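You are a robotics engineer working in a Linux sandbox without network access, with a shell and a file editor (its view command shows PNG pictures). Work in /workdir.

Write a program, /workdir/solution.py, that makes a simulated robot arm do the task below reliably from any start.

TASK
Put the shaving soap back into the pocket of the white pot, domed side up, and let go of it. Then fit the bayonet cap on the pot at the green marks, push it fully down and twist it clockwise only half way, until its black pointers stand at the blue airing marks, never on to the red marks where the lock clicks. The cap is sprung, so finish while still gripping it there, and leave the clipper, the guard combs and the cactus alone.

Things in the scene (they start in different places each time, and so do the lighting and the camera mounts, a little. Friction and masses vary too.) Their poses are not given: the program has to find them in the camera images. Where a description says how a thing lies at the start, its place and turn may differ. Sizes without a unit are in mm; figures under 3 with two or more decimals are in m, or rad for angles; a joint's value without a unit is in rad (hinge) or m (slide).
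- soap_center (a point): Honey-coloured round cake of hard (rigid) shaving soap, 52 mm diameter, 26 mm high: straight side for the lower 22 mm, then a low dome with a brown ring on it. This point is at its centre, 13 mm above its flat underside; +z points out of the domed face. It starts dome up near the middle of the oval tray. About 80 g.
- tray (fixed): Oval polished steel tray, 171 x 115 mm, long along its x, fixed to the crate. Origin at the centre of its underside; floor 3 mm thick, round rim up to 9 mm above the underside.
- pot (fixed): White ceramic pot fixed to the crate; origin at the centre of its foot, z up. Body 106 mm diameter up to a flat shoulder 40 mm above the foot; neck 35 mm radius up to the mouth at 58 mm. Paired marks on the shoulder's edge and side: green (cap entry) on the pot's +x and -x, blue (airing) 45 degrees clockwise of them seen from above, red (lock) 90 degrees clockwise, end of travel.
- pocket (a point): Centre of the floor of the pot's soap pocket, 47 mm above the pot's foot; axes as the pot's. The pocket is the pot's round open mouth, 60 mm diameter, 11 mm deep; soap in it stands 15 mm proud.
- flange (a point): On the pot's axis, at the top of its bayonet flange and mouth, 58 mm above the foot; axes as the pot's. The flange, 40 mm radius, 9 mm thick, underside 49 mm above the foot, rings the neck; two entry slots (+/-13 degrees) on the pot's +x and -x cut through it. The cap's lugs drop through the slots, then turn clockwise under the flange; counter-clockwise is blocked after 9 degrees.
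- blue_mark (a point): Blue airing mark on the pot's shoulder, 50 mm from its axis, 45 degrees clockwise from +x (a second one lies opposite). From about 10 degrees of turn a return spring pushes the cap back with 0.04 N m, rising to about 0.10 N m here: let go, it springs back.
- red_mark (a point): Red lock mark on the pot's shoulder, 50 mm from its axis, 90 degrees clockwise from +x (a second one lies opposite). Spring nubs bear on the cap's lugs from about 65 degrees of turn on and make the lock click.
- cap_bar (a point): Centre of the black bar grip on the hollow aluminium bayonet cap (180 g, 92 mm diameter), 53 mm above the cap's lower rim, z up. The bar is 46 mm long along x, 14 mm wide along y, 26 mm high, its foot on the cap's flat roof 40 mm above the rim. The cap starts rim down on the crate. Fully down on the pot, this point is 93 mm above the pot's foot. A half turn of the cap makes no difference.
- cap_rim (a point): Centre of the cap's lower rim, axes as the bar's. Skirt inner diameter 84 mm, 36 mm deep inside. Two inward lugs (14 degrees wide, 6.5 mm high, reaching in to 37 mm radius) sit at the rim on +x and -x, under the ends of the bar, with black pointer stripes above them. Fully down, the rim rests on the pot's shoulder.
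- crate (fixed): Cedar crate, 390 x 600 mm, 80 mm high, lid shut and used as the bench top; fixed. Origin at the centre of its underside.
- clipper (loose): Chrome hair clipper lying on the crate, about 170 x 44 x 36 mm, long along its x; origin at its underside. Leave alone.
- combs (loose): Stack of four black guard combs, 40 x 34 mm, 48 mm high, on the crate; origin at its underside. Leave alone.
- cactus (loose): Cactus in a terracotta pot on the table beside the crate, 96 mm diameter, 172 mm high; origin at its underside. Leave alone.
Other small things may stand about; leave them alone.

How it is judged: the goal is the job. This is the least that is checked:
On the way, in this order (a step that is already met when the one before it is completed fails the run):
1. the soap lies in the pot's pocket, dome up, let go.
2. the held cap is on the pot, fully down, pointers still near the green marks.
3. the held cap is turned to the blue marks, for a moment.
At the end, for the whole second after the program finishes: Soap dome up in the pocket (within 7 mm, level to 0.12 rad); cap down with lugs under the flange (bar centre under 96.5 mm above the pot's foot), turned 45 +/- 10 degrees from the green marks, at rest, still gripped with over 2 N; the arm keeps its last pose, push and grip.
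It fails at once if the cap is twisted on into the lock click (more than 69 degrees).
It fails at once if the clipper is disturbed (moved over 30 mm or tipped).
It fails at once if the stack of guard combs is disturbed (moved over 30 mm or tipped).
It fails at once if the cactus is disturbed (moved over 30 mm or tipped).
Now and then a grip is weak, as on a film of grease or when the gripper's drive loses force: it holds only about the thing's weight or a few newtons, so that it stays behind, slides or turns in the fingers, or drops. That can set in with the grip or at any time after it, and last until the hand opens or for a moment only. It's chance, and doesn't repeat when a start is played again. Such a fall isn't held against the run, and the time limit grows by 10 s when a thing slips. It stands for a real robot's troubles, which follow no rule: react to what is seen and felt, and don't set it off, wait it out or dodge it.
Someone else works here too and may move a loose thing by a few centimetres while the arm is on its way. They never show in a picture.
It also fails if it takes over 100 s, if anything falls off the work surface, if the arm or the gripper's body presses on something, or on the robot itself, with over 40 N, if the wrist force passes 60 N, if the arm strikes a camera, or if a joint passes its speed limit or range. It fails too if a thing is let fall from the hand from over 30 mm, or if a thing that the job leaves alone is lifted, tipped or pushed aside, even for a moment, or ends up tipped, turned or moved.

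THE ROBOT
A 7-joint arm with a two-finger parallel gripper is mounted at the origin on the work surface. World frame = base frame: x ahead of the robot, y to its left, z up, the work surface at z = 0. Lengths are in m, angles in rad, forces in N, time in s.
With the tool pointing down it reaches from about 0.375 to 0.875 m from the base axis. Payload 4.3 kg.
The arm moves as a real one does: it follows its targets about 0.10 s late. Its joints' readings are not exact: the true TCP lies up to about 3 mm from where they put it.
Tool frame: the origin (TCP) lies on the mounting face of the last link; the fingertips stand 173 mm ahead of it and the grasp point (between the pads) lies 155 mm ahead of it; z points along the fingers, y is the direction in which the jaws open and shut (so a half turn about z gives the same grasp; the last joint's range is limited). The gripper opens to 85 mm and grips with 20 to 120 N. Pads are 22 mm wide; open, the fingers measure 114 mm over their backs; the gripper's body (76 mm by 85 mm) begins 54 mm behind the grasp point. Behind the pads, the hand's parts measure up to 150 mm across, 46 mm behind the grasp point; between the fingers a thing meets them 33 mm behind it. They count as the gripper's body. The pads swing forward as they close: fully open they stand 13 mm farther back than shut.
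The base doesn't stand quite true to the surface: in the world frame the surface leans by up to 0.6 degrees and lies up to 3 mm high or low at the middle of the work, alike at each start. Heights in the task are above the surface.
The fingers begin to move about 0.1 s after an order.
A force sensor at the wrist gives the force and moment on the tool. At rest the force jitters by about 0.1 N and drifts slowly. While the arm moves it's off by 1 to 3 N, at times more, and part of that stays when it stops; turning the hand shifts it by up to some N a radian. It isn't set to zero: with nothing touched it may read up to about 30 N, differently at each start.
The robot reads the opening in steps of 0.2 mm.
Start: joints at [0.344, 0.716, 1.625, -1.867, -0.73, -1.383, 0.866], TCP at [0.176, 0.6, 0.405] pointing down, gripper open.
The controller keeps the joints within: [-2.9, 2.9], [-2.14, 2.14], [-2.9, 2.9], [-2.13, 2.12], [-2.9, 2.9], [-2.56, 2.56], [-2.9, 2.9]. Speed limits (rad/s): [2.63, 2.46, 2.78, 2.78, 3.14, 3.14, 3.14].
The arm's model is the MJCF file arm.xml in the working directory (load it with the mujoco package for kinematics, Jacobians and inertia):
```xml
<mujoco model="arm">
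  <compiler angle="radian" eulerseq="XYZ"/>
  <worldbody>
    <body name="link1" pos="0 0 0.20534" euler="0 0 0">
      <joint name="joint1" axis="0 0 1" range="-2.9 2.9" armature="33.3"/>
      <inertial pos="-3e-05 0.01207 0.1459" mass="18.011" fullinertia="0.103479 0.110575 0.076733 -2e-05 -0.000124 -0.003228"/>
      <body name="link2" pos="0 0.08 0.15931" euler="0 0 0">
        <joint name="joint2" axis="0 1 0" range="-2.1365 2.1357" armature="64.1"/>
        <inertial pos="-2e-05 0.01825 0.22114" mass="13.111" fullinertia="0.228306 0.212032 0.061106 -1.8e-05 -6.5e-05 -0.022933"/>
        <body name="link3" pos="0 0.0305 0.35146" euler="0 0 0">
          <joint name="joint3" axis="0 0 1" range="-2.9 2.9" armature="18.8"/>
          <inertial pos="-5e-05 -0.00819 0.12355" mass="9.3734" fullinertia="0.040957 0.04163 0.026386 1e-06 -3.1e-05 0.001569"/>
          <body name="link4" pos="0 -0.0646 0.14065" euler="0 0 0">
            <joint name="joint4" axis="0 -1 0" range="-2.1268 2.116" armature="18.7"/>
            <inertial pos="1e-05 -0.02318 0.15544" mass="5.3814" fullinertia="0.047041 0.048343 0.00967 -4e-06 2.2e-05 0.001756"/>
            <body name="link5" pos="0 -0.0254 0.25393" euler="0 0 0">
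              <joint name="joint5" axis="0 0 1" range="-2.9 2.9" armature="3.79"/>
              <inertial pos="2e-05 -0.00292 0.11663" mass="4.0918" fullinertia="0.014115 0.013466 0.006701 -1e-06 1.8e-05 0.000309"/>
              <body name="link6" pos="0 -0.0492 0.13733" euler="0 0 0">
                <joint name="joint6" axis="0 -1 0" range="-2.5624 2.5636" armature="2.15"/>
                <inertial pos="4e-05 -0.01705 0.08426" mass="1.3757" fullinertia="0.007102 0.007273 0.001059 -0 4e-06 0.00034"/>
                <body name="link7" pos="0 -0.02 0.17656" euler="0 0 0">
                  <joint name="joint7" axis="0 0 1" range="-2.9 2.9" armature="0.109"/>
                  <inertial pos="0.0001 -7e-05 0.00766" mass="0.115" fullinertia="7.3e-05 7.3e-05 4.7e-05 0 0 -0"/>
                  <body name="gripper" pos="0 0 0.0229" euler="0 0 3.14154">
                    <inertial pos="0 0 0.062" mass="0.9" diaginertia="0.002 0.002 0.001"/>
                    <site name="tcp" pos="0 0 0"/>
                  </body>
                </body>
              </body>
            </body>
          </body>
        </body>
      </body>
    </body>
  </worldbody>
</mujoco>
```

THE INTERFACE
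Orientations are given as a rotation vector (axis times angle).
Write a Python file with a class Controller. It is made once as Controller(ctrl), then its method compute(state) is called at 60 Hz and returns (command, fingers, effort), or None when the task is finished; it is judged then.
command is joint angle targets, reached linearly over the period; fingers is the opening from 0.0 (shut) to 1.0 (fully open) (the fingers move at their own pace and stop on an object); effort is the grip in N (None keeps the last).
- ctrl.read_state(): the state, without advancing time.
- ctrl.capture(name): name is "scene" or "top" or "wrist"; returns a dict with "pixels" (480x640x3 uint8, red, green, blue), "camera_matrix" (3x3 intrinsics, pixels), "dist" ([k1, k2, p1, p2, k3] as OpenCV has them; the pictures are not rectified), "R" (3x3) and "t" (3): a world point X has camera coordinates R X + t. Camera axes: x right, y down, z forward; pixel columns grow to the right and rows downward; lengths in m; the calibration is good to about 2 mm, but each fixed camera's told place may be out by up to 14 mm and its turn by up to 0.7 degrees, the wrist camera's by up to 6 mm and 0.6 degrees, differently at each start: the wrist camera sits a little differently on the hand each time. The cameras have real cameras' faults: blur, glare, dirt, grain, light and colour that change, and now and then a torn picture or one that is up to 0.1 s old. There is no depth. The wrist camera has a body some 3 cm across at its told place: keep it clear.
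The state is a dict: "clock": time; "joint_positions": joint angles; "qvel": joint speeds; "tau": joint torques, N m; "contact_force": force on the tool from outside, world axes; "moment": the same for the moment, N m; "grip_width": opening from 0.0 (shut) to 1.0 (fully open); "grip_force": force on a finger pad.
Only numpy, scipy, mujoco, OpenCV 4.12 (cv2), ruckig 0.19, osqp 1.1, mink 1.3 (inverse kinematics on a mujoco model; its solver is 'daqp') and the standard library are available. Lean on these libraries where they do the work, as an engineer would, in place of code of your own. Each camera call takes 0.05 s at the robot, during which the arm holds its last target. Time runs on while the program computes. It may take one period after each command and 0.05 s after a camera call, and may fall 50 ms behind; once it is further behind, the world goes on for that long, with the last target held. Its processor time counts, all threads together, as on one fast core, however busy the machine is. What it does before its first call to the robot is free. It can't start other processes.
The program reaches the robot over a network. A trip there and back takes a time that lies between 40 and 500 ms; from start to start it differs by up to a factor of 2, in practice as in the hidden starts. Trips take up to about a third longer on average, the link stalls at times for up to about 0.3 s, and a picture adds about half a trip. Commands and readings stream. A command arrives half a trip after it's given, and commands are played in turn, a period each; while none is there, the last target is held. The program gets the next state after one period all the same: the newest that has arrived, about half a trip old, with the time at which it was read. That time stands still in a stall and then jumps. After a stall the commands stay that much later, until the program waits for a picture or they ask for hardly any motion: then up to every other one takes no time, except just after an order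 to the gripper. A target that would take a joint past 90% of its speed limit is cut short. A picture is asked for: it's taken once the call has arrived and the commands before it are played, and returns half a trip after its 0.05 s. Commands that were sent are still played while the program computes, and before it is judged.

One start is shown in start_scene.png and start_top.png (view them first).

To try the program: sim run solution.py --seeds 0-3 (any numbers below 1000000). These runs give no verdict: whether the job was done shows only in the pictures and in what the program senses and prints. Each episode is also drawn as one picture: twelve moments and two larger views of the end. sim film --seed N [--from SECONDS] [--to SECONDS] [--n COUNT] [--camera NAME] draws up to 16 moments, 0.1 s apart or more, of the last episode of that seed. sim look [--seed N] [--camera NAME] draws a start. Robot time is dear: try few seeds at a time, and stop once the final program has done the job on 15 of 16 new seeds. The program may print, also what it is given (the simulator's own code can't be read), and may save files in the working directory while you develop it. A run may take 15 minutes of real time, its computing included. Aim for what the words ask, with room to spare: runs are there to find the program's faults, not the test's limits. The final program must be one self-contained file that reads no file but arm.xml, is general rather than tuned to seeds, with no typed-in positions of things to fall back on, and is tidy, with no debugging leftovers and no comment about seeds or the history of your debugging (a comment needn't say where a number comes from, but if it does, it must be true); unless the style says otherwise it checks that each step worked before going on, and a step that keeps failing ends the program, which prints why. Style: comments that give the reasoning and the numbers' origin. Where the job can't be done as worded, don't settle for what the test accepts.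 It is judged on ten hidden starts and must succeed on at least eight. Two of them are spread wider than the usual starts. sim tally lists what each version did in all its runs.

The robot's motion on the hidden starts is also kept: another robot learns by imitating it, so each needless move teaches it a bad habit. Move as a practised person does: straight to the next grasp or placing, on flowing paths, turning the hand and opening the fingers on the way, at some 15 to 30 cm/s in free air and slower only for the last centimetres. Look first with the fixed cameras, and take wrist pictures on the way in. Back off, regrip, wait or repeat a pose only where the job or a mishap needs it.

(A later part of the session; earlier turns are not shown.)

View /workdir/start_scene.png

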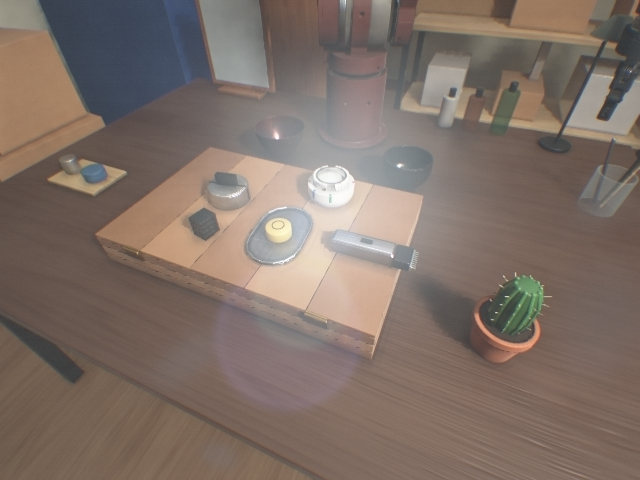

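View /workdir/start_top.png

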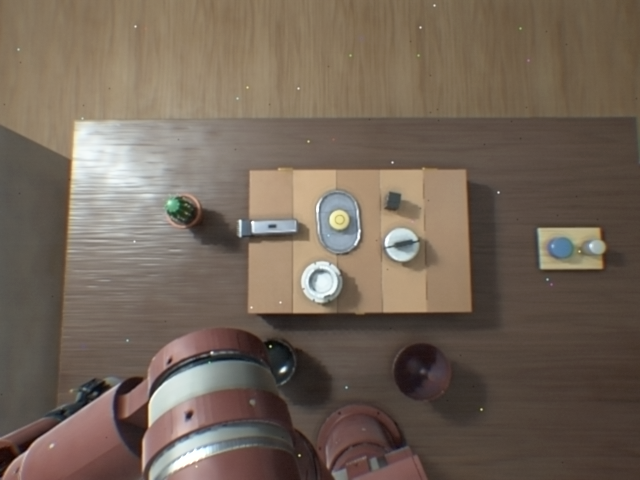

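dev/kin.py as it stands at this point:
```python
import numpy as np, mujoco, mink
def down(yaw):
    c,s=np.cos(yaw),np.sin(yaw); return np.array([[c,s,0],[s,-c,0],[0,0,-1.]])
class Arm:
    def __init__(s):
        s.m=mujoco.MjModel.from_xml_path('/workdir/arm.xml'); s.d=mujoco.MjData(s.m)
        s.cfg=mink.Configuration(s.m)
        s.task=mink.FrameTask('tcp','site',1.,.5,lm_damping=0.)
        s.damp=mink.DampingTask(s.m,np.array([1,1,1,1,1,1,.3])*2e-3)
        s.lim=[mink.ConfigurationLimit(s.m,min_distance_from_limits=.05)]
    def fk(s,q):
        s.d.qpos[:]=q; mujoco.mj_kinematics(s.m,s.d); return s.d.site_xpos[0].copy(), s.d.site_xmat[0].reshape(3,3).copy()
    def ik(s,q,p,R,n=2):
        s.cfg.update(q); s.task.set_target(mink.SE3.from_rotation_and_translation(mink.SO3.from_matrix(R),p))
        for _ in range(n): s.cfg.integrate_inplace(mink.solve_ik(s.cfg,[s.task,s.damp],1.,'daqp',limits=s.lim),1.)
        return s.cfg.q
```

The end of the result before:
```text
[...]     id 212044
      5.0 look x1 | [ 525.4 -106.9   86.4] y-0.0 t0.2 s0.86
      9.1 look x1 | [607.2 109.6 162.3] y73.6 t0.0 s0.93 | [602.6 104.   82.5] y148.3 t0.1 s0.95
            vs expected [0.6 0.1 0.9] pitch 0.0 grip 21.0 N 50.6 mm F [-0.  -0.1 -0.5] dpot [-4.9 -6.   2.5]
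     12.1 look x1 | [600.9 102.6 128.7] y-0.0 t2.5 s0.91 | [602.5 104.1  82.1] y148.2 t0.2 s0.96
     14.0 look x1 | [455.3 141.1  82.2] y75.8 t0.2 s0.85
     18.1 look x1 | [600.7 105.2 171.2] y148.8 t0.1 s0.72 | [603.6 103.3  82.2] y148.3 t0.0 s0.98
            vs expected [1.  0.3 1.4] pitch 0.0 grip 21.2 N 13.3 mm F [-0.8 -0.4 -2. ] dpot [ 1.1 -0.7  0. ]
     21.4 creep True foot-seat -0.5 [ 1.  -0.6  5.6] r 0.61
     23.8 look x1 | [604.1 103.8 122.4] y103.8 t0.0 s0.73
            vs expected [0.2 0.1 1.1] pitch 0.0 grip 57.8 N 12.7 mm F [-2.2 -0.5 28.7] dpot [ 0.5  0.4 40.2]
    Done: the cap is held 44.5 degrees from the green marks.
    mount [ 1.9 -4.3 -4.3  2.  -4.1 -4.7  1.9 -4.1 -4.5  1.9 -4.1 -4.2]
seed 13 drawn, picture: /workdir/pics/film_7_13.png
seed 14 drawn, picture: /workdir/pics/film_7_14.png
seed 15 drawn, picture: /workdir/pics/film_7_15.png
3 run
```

```bash
cd /workdir; cat > dev/lg.py <<'E'
import sys,pickle; sys.path.insert(0,'dev')
from kin import *
np.set_printoptions(precision=1,suppress=True,linewidth=170); a=Arm()
D=pickle.load(open('data/r_%s.pkl'%sys.argv[1],'rb')); t0,t1,n=float(sys.argv[2]),float(sys.argv[3]),int(sys.argv[4])
for i,l in enumerate(D['log']):
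    if t0<l[0]['clock']<t1 and i%n==0: P=a.fk(l[0]['joint_positions']); print('%.2f'%l[0]['clock'],l[1][:3]*1e3,'%.1f'%np.degrees(l[1][3]),P[0]*1e3,'F',l[4],'w %.1f g %.1f o %.0f'%(l[0]['grip_width']*85,l[0]['grip_force'],l[3]*1e3))
E
python dev/lg.py 203925 9 12.2 5; echo; python dev/lg.py 203925 18.5 21 8; echo;  python dev/lg.py 263067 14.6 29 15
```

View /workdir/pics/film_7_14.png

```text
9.26 [ 617.5 -187.5  345.3] 73.6 [ 617.  -187.5  345.8] F [-0.2 -0.2 -0.3] w 50.6 g 21.0 o 0
9.34 [ 617.4 -188.1  345.1] 73.6 [ 617.4 -187.5  346.1] F [ 0.   0.1 -0.1] w 50.6 g 21.0 o 0
9.43 [ 617.  -189.9  344.5] 73.6 [ 617.5 -187.6  346.1] F [-0.3 -0.3 -0.2] w 50.6 g 21.0 o 0
9.51 [ 616.4 -193.1  343.2] 73.6 [ 617.5 -187.6  345.8] F [-0.1 -0.2  0.1] w 50.6 g 21.0 o 0
9.60 [ 615.7 -196.8  341.1] 73.6 [ 617.5 -187.6  345.4] F [-0.4 -0.  -0. ] w 50.6 g 21.0 o 0
9.68 [ 615.1 -200.2  338.6] 73.6 [ 617.5 -187.6  345.3] F [-0.1 -0.1  0.1] w 50.6 g 21.0 o 0
9.76 [ 614.6 -202.4  335.7] 73.6 [ 617.5 -187.6  345.2] F [-0.4 -0.2  0.2] w 50.6 g 21.0 o 0
9.85 [ 614.5 -203.1  332.8] 73.6 [ 617.3 -187.9  344.8] F [ 0.2  0.3 -0.4] w 50.6 g 21.0 o 0
9.93 [ 614.5 -203.2  329.9] 73.6 [ 616.8 -189.7  344. ] F [-0.4  0.4 -0.3] w 50.6 g 21.0 o 0
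10.00 [ 614.5 -203.2  326.9] 73.6 [ 615.7 -193.   342.6] F [-0.   0.1 -0.1] w 50.6 g 21.0 o 0
10.08 [ 614.5 -203.2  324. ] 73.6 [ 614.9 -197.6  340.4] F [ 0.1 -0.4 -0.4] w 50.6 g 21.0 o 0
10.18 [ 614.5 -203.2  321.1] 73.6 [ 615.  -202.3  337.4] F [-0.3 -0.4 -0.5] w 50.6 g 21.0 o 0
10.26 [ 614.5 -203.2  318.3] 73.6 [ 615.5 -204.2  335.2] F [-0.1 -0.5 -0.2] w 50.6 g 21.0 o 0
10.35 [ 614.5 -203.2  315.8] 73.6 [ 616.3 -204.7  332.6] F [ 0.2 -0.4 -0.5] w 50.6 g 21.0 o 0
10.43 [ 614.5 -203.2  314. ] 73.6 [ 616.1 -204.7  329.7] F [ 0.3 -0.7 -0.1] w 50.6 g 21.0 o 0
10.52 [ 614.5 -203.2  312.8] 73.6 [ 615.  -204.4  326.5] F [-0.  -0.5  0. ] w 50.6 g 21.0 o 0
10.59 [ 614.5 -203.2  312.3] 73.6 [ 614.4 -204.2  323.6] F [ 0.1 -0.1  0. ] w 50.6 g 21.0 o 0
10.68 [ 614.5 -203.2  312.2] 73.6 [ 614.2 -204.2  320.2] F [-0.3 -0.  -0.1] w 50.6 g 21.0 o 0
10.75 [ 614.5 -203.2  312.2] 73.6 [ 614.3 -204.2  317.9] F [ 0.1  0.1 -0.5] w 50.6 g 21.0 o 85
10.85 [ 614.5 -203.2  312.2] 73.6 [ 614.3 -204.2  314.9] F [ 0.2  0.1 -0.5] w 50.6 g 21.0 o 85
10.91 [ 614.5 -203.2  312.2] 73.6 [ 614.2 -204.2  313.6] F [-0.1  0.2 -0.1] w 50.6 g 21.0 o 85
10.99 [ 614.5 -203.2  312.2] 73.6 [ 614.2 -204.2  312.7] F [-3.3  3.2 30.7] w 50.6 g 23.5 o 85
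11.10 [ 614.3 -203.7  314. ] 73.6 [ 614.2 -204.2  312.7] F [-3.9  2.9 29.1] w 50.6 g 23.5 o 85
11.18 [ 614.1 -204.2  315.7] 73.6 [ 614.2 -204.2  312.5] F [-0.5  0.2  0.2] w 52.9 g 0.0 o 85
11.27 [ 614.1 -204.2  315.7] 73.6 [ 614.4 -204.2  312.5] F [0.3 0.  0.8] w 64.6 g 0.0 o 85
11.35 [ 614.1 -204.2  315.7] 73.6 [ 614.3 -204.2  312.4] F [0.5 0.  0.8] w 76.1 g 0.0 o 85
11.43 [ 614.1 -204.2  315.7] 73.6 [ 614.2 -204.2  312.3] F [-0.1  0.1  0.8] w 84.7 g 0.0 o 85
11.50 [ 614.1 -204.2  315.7] 73.6 [ 614.2 -204.2  312.3] F [ 0.1 -0.1  0.5] w 85.0 g 0.0 o 85
11.60 [ 614.1 -204.2  315.7] 73.6 [ 614.2 -204.2  312.3] F [ 0.4 -0.1  0.8] w 85.0 g 0.0 o 85
11.68 [ 614.1 -204.2  315.7] 73.6 [ 613.8 -204.1  312.4] F [ 0.2 -0.1  0.6] w 85.0 g 0.0 o 85
11.76 [ 614.1 -204.2  315.7] 73.6 [ 613.3 -204.   312.8] F [ 0.2 -0.1  0.6] w 85.0 g 0.0 o 85
11.85 [ 614.1 -204.2  315.7] 73.6 [ 613.3 -203.9  313.5] F [ 0.3 -0.2  0.4] w 85.0 g 0.0 o 85
11.93 [ 614.2 -204.1  315.8] 73.6 [ 613.2 -203.9  314.2] F [0.  0.1 0.4] w 85.0 g 0.0 o 85
12.01 [ 614.5 -203.8  316.4] 73.6 [ 613.2 -204.   314.7] F [ 0.  -0.2  0.7] w 85.0 g 0.0 o 85
12.09 [ 614.6 -203.6  316.6] 73.6 [ 613.1 -204.   314.9] F [ 0.  -0.2  0.5] w 85.0 g 0.0 o 85
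12.17 [ 614.6 -203.6  316.6] 73.6 [ 613.1 -204.   314.9] F [ 0.  -0.1  0.4] w 85.0 g 0.0 o 85

18.59 [ 612.4 -203.2  310.9] 73.6 [ 612.4 -203.1  310.5] F [-3.   1.6 18.6] w 50.8 g 18.6 o 0
18.73 [ 612.4 -203.2  311. ] 73.6 [ 612.4 -203.1  310.5] F [-2.9  1.9 18.8] w 50.8 g 18.6 o 0
18.86 [ 612.4 -203.2  314.9] 73.6 [ 612.4 -203.1  310.5] F [-2.8  1.5 18.7] w 50.8 g 18.6 o 0
18.98 [ 612.4 -203.2  328.4] 73.6 [ 612.4 -203.1  310.5] F [-3.   1.7 18.6] w 50.8 g 18.6 o 0
19.12 [ 613.  -203.1  348.8] 73.6 [ 612.4 -203.1  310.5] F [-2.9  2.1 18.8] w 50.8 g 18.6 o 0
19.26 [ 614.6 -202.7  369.1] 73.6 [ 612.4 -203.1  311. ] F [ 0.5 -0.5 -1. ] w 50.6 g 21.0 o 0
19.39 [ 614.7 -202.6  376.5] 73.6 [ 611.4 -202.8  317.6] F [19.3 -2.8 -6.9] w 50.6 g 22.1 o 0
19.50 [ 614.3 -202.7  368.1] 73.6 [ 610.3 -202.5  332.4] F [-0.3  0.3 -1.6] w 50.6 g 22.4 o 0
19.65 [ 613.7 -202.7  357.5] 73.6 [ 611.6 -202.9  358.2] F [-0.  -0.5 -0.4] w 50.6 g 22.4 o 0
19.79 [ 613.2 -202.7  346.8] 73.6 [ 614.1 -203.5  375.6] F [-0.3 -0.1  0.2] w 50.6 g 22.4 o 0
19.92 [ 612.6 -202.8  336.2] 73.6 [ 614.8 -203.7  376.7] F [-0.   0.1 -0.2] w 50.6 g 22.4 o 0
20.05 [ 612.1 -202.8  325.5] 73.6 [ 615.4 -203.8  365.9] F [ 0.8  0.2 -0.5] w 50.6 g 22.4 o 0
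20.18 [ 611.7 -202.8  317.1] 73.6 [ 612.7 -203.2  350.6] F [-0.1  0.1 -1.2] w 50.6 g 22.4 o 0
20.32 [ 611.6 -202.8  316.6] 73.6 [ 612.4 -203.1  338.9] F [ 0.4 -0.4 -1.3] w 50.6 g 22.4 o 0
20.45 [ 611.6 -202.8  316.6] 73.6 [ 612.4 -203.1  330.2] F [ 0.3 -0.  -1.1] w 50.6 g 22.4 o 0
20.59 [ 611.6 -202.8  316.6] 73.6 [ 611.7 -202.9  319.5] F [ 1.  -0.2 -0.9] w 50.6 g 22.4 o 0
20.72 [ 611.6 -202.8  316.6] 73.6 [ 611.6 -202.9  314.9] F [ 8.4 -0.3  1.4] w 50.6 g 22.6 o 0
20.86 [ 611.6 -202.8  316.6] 73.6 [ 611.6 -202.9  314.9] F [ 8.4 -0.7  0.2] w 50.6 g 22.5 o 0
20.99 [ 611.6 -202.8  316.8] 73.6 [ 611.6 -202.9  314.9] F [ 8.5 -0.6  0.4] w 50.6 g 22.5 o 0

14.69 [ 595.  -167.5  334.7] 129.9 [ 595.2 -166.2  333.9] F [-0.3 -0.1  0.1] w 85.0 g 0.0 o 34
14.91 [ 593.9 -168.7  334.7] 124.1 [ 595.  -167.1  334. ] F [-0.6  0.1  0.3] w 85.0 g 0.0 o 34
15.19 [ 591.2 -171.6  334.7] 110.5 [ 595.  -167.4  334.6] F [-1.  -0.1  0.2] w 60.1 g 0.0 o 34
15.43 [ 588.4 -174.6  334.7] 96.2 [ 594.5 -169.2  335.8] F [-0.4  0.3  0.6] w 34.1 g 0.0 o 34
15.68 [ 585.6 -177.6  334.7] 81.8 [ 593.5 -172.5  337.5] F [-0.8  0.5  0.9] w 33.9 g 0.0 o 34
15.94 [ 582.8 -180.5  334.7] 67.5 [ 589.8 -175.6  337.4] F [-1.   0.6  0.2] w 33.9 g 0.0 o 34
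16.19 [ 580.  -183.5  334.7] 53.2 [ 587.1 -178.6  337.4] F [-0.7  1.   0. ] w 33.9 g 0.0 o 34
16.43 [ 577.2 -186.5  334.7] 38.9 [ 584.4 -181.5  337.4] F [-0.7  1.1  0.6] w 33.9 g 0.0 o 34
16.69 [ 574.4 -189.5  334.7] 24.5 [ 581.5 -184.6  337.4] F [-0.4  1.4  1.1] w 33.9 g 0.0 o 34
16.94 [ 571.6 -192.5  334.7] 10.2 [ 578.7 -187.6  337.4] F [0.5 1.4 0.9] w 33.9 g 0.0 o 34
17.18 [ 568.8 -195.5  334.7] -4.1 [ 576.  -190.5  337.4] F [-0.9  2.1  0.4] w 33.9 g 0.0 o 34
17.43 [ 566.  -198.5  334.7] -18.4 [ 573.2 -193.5  337.4] F [0.2 1.6 0.5] w 33.9 g 0.0 o 34
17.69 [ 563.2 -201.5  334.7] -32.7 [ 570.3 -196.6  337.4] F [0.1 2.1 0.6] w 33.9 g 0.0 o 34
17.93 [ 560.7 -204.2  328.3] -45.7 [ 567.6 -199.5  337.4] F [-0.3  1.6  0.5] w 33.9 g 0.0 o 34
18.18 [ 560.  -205.   311.7] -49.6 [ 565.  -202.4  337.2] F [0.9 1.2 0.9] w 33.9 g 0.0 o 34
18.43 [ 559.9 -205.   304.3] -49.7 [ 563.2 -205.1  332. ] F [1.5 1.9 0.6] w 33.9 g 0.0 o 34
18.68 [ 559.9 -205.   304.3] -49.7 [ 561.4 -205.3  311.8] F [1.3 1.1 0.1] w 33.9 g 0.0 o 0
18.93 [ 559.9 -205.   304.3] -49.7 [ 559.9 -205.1  303.5] F [1.2 1.6 0.1] w 33.9 g 0.0 o 0
19.17 [ 559.9 -205.   304.3] -49.7 [ 559.9 -205.4  303.6] F [ 1.3  1.2 10.9] w 13.3 g 22.4 o 0
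19.43 [ 559.9 -205.   307.4] -49.7 [ 559.9 -205.4  303.6] F [ 1.6  1.1 11.3] w 13.3 g 22.5 o 0
19.69 [ 559.9 -205.   338.1] -49.7 [ 559.9 -205.4  303.6] F [ 1.4  0.8 11.5] w 13.3 g 22.5 o 0
19.93 [ 559.5 -199.7  378.5] -49.2 [ 558.3 -204.9  308.8] F [ 0.9  1.7 -1.9] w 13.3 g 20.8 o 0
20.18 [ 555.9 -161.9  390.6] -45.7 [ 558.5 -205.   350.4] F [ 0.7  0.4 -0.4] w 13.3 g 20.8 o 0
20.43 [549.8 -95.3 390.7] -39.6 [ 557.7 -198.2  387. ] F [ 0.2 -0.5 -1.4] w 13.3 g 20.8 o 0
20.68 [543.3 -25.6 390.7] -33.3 [ 554.7 -145.5  392.2] F [ 1.3  1.6 -1.3] w 13.3 g 20.8 o 0
20.93 [536.9  44.1 390.7] -26.9 [547.5 -74.9 391.7] F [ 1.2  2.8 -0.7] w 13.3 g 20.8 o 0
21.19 [530.7 110.7 390.7] -20.8 [540.9  -3.4 391.9] F [ 1.4  1.9 -0.7] w 13.3 g 20.8 o 0
21.43 [527.1 149.  390.7] -17.3 [534.7  62.  391.8] F [ 0.4  0.7 -1. ] w 13.3 g 20.8 o 0
21.51 [526.6 154.5 390.7] -16.8 [531.9  82.7 391.8] F [ 0.6  1.1 -1.8] w 13.3 g 20.8 o 0
22.54 [526.6 154.5 390.6] -16.8 [527.1 154.  390.7] F [ 0.1 -0.1 -0.3] w 13.3 g 20.8 o 0
22.78 [526.2 153.8 388.5] -16.7 [527.1 154.  390.7] F [ 0.1  0.2 -0.4] w 13.3 g 20.8 o 0
23.03 [526.2 153.8 381. ] -16.7 [527.1 154.  390.7] F [ 0.2  0.2 -0.2] w 13.3 g 20.8 o 0
23.29 [526.2 153.8 372.3] -16.7 [526.7 153.8 389.1] F [ 0.1 -0.2 -0. ] w 13.3 g 20.8 o 0
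23.53 [526.2 153.8 363.5] -16.7 [526.1 153.6 384.5] F [-0.1 -0.1 -0.1] w 13.3 g 20.8 o 0
23.71 [526.2 153.8 354.8] -16.7 [526.3 153.7 378.3] F [ 0.3 -0.2 -0.3] w 13.3 g 20.8 o 0
24.03 [526.2 153.8 347.9] -16.7 [526.2 153.7 366.4] F [ 0.1  0.2 -0.4] w 13.3 g 20.8 o 0
24.29 [526.2 153.8 346.3] -16.7 [526.1 153.8 357.8] F [-0.1  0.8 -0.3] w 13.3 g 20.8 o 0
24.54 [526.2 153.8 345.9] -16.7 [526.  154.1 349.3] F [-0.2  0.  -0.4] w 13.3 g 20.8 o 0
24.80 [526.2 153.8 345.6] -16.7 [526.  154.1 346.2] F [-0.3  0.1 -0.7] w 13.3 g 20.8 o 0
25.04 [526.2 153.8 345.2] -16.7 [526.1 154.2 346.1] F [-0.2  0.1 -0.4] w 13.3 g 20.8 o 0
25.28 [526.2 153.8 344.9] -16.7 [526.1 154.1 345.5] F [-0.   0.1 -0.2] w 13.3 g 20.8 o 0
25.55 [526.2 153.8 344.5] -16.7 [526.1 154.1 345. ] F [ 0.   0.  -0.4] w 13.3 g 20.8 o 0
25.78 [526.2 153.8 344.2] -16.7 [526.1 154.1 344.7] F [-0.1 -0.  -0.3] w 13.3 g 20.8 o 0
26.04 [526.2 153.8 343.8] -16.7 [526.1 154.1 344.4] F [ 0.  -0.  -0.3] w 13.3 g 20.8 o 0
26.27 [526.2 153.8 343.5] -16.7 [526.1 154.1 344. ] F [0.4 0.2 1.2] w 13.3 g 21.0 o 0
26.55 [526.2 153.8 343.7] -16.7 [526.1 154.2 344. ] F [-1.  -0.2 10. ] w 13.3 g 22.1 o 0
26.79 [526.1 153.8 343.7] -17.6 [526.2 154.2 344. ] F [-2.7  0.3 31.2] w 12.9 g 52.3 o 0
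27.04 [526.1 153.9 343.7] -24.0 [526.2 154.2 344. ] F [-2.7  0.  30.9] w 12.9 g 52.3 o 0
27.28 [526.1 154.  343.7] -35.0 [526.2 154.2 344. ] F [-1.   0.  30.1] w 12.9 g 52.2 o 0
27.55 [526.1 154.1 343.7] -46.5 [526.2 154.2 344. ] F [ 0.5 -0.2 29.6] w 12.9 g 52.0 o 0
27.79 [526.1 154.2 343.7] -56.8 [526.3 154.2 344. ] F [ 1.   1.1 28.1] w 12.9 g 51.9 o 0
28.05 [526.1 154.2 343.7] -61.4 [526.3 154.2 344. ] F [ 2.2  1.9 27.8] w 12.9 g 52.0 o 0
28.27 [526.1 154.3 343.7] -61.7 [526.3 154.2 344. ] F [ 2.6  1.  28. ] w 12.9 g 52.0 o 0
```

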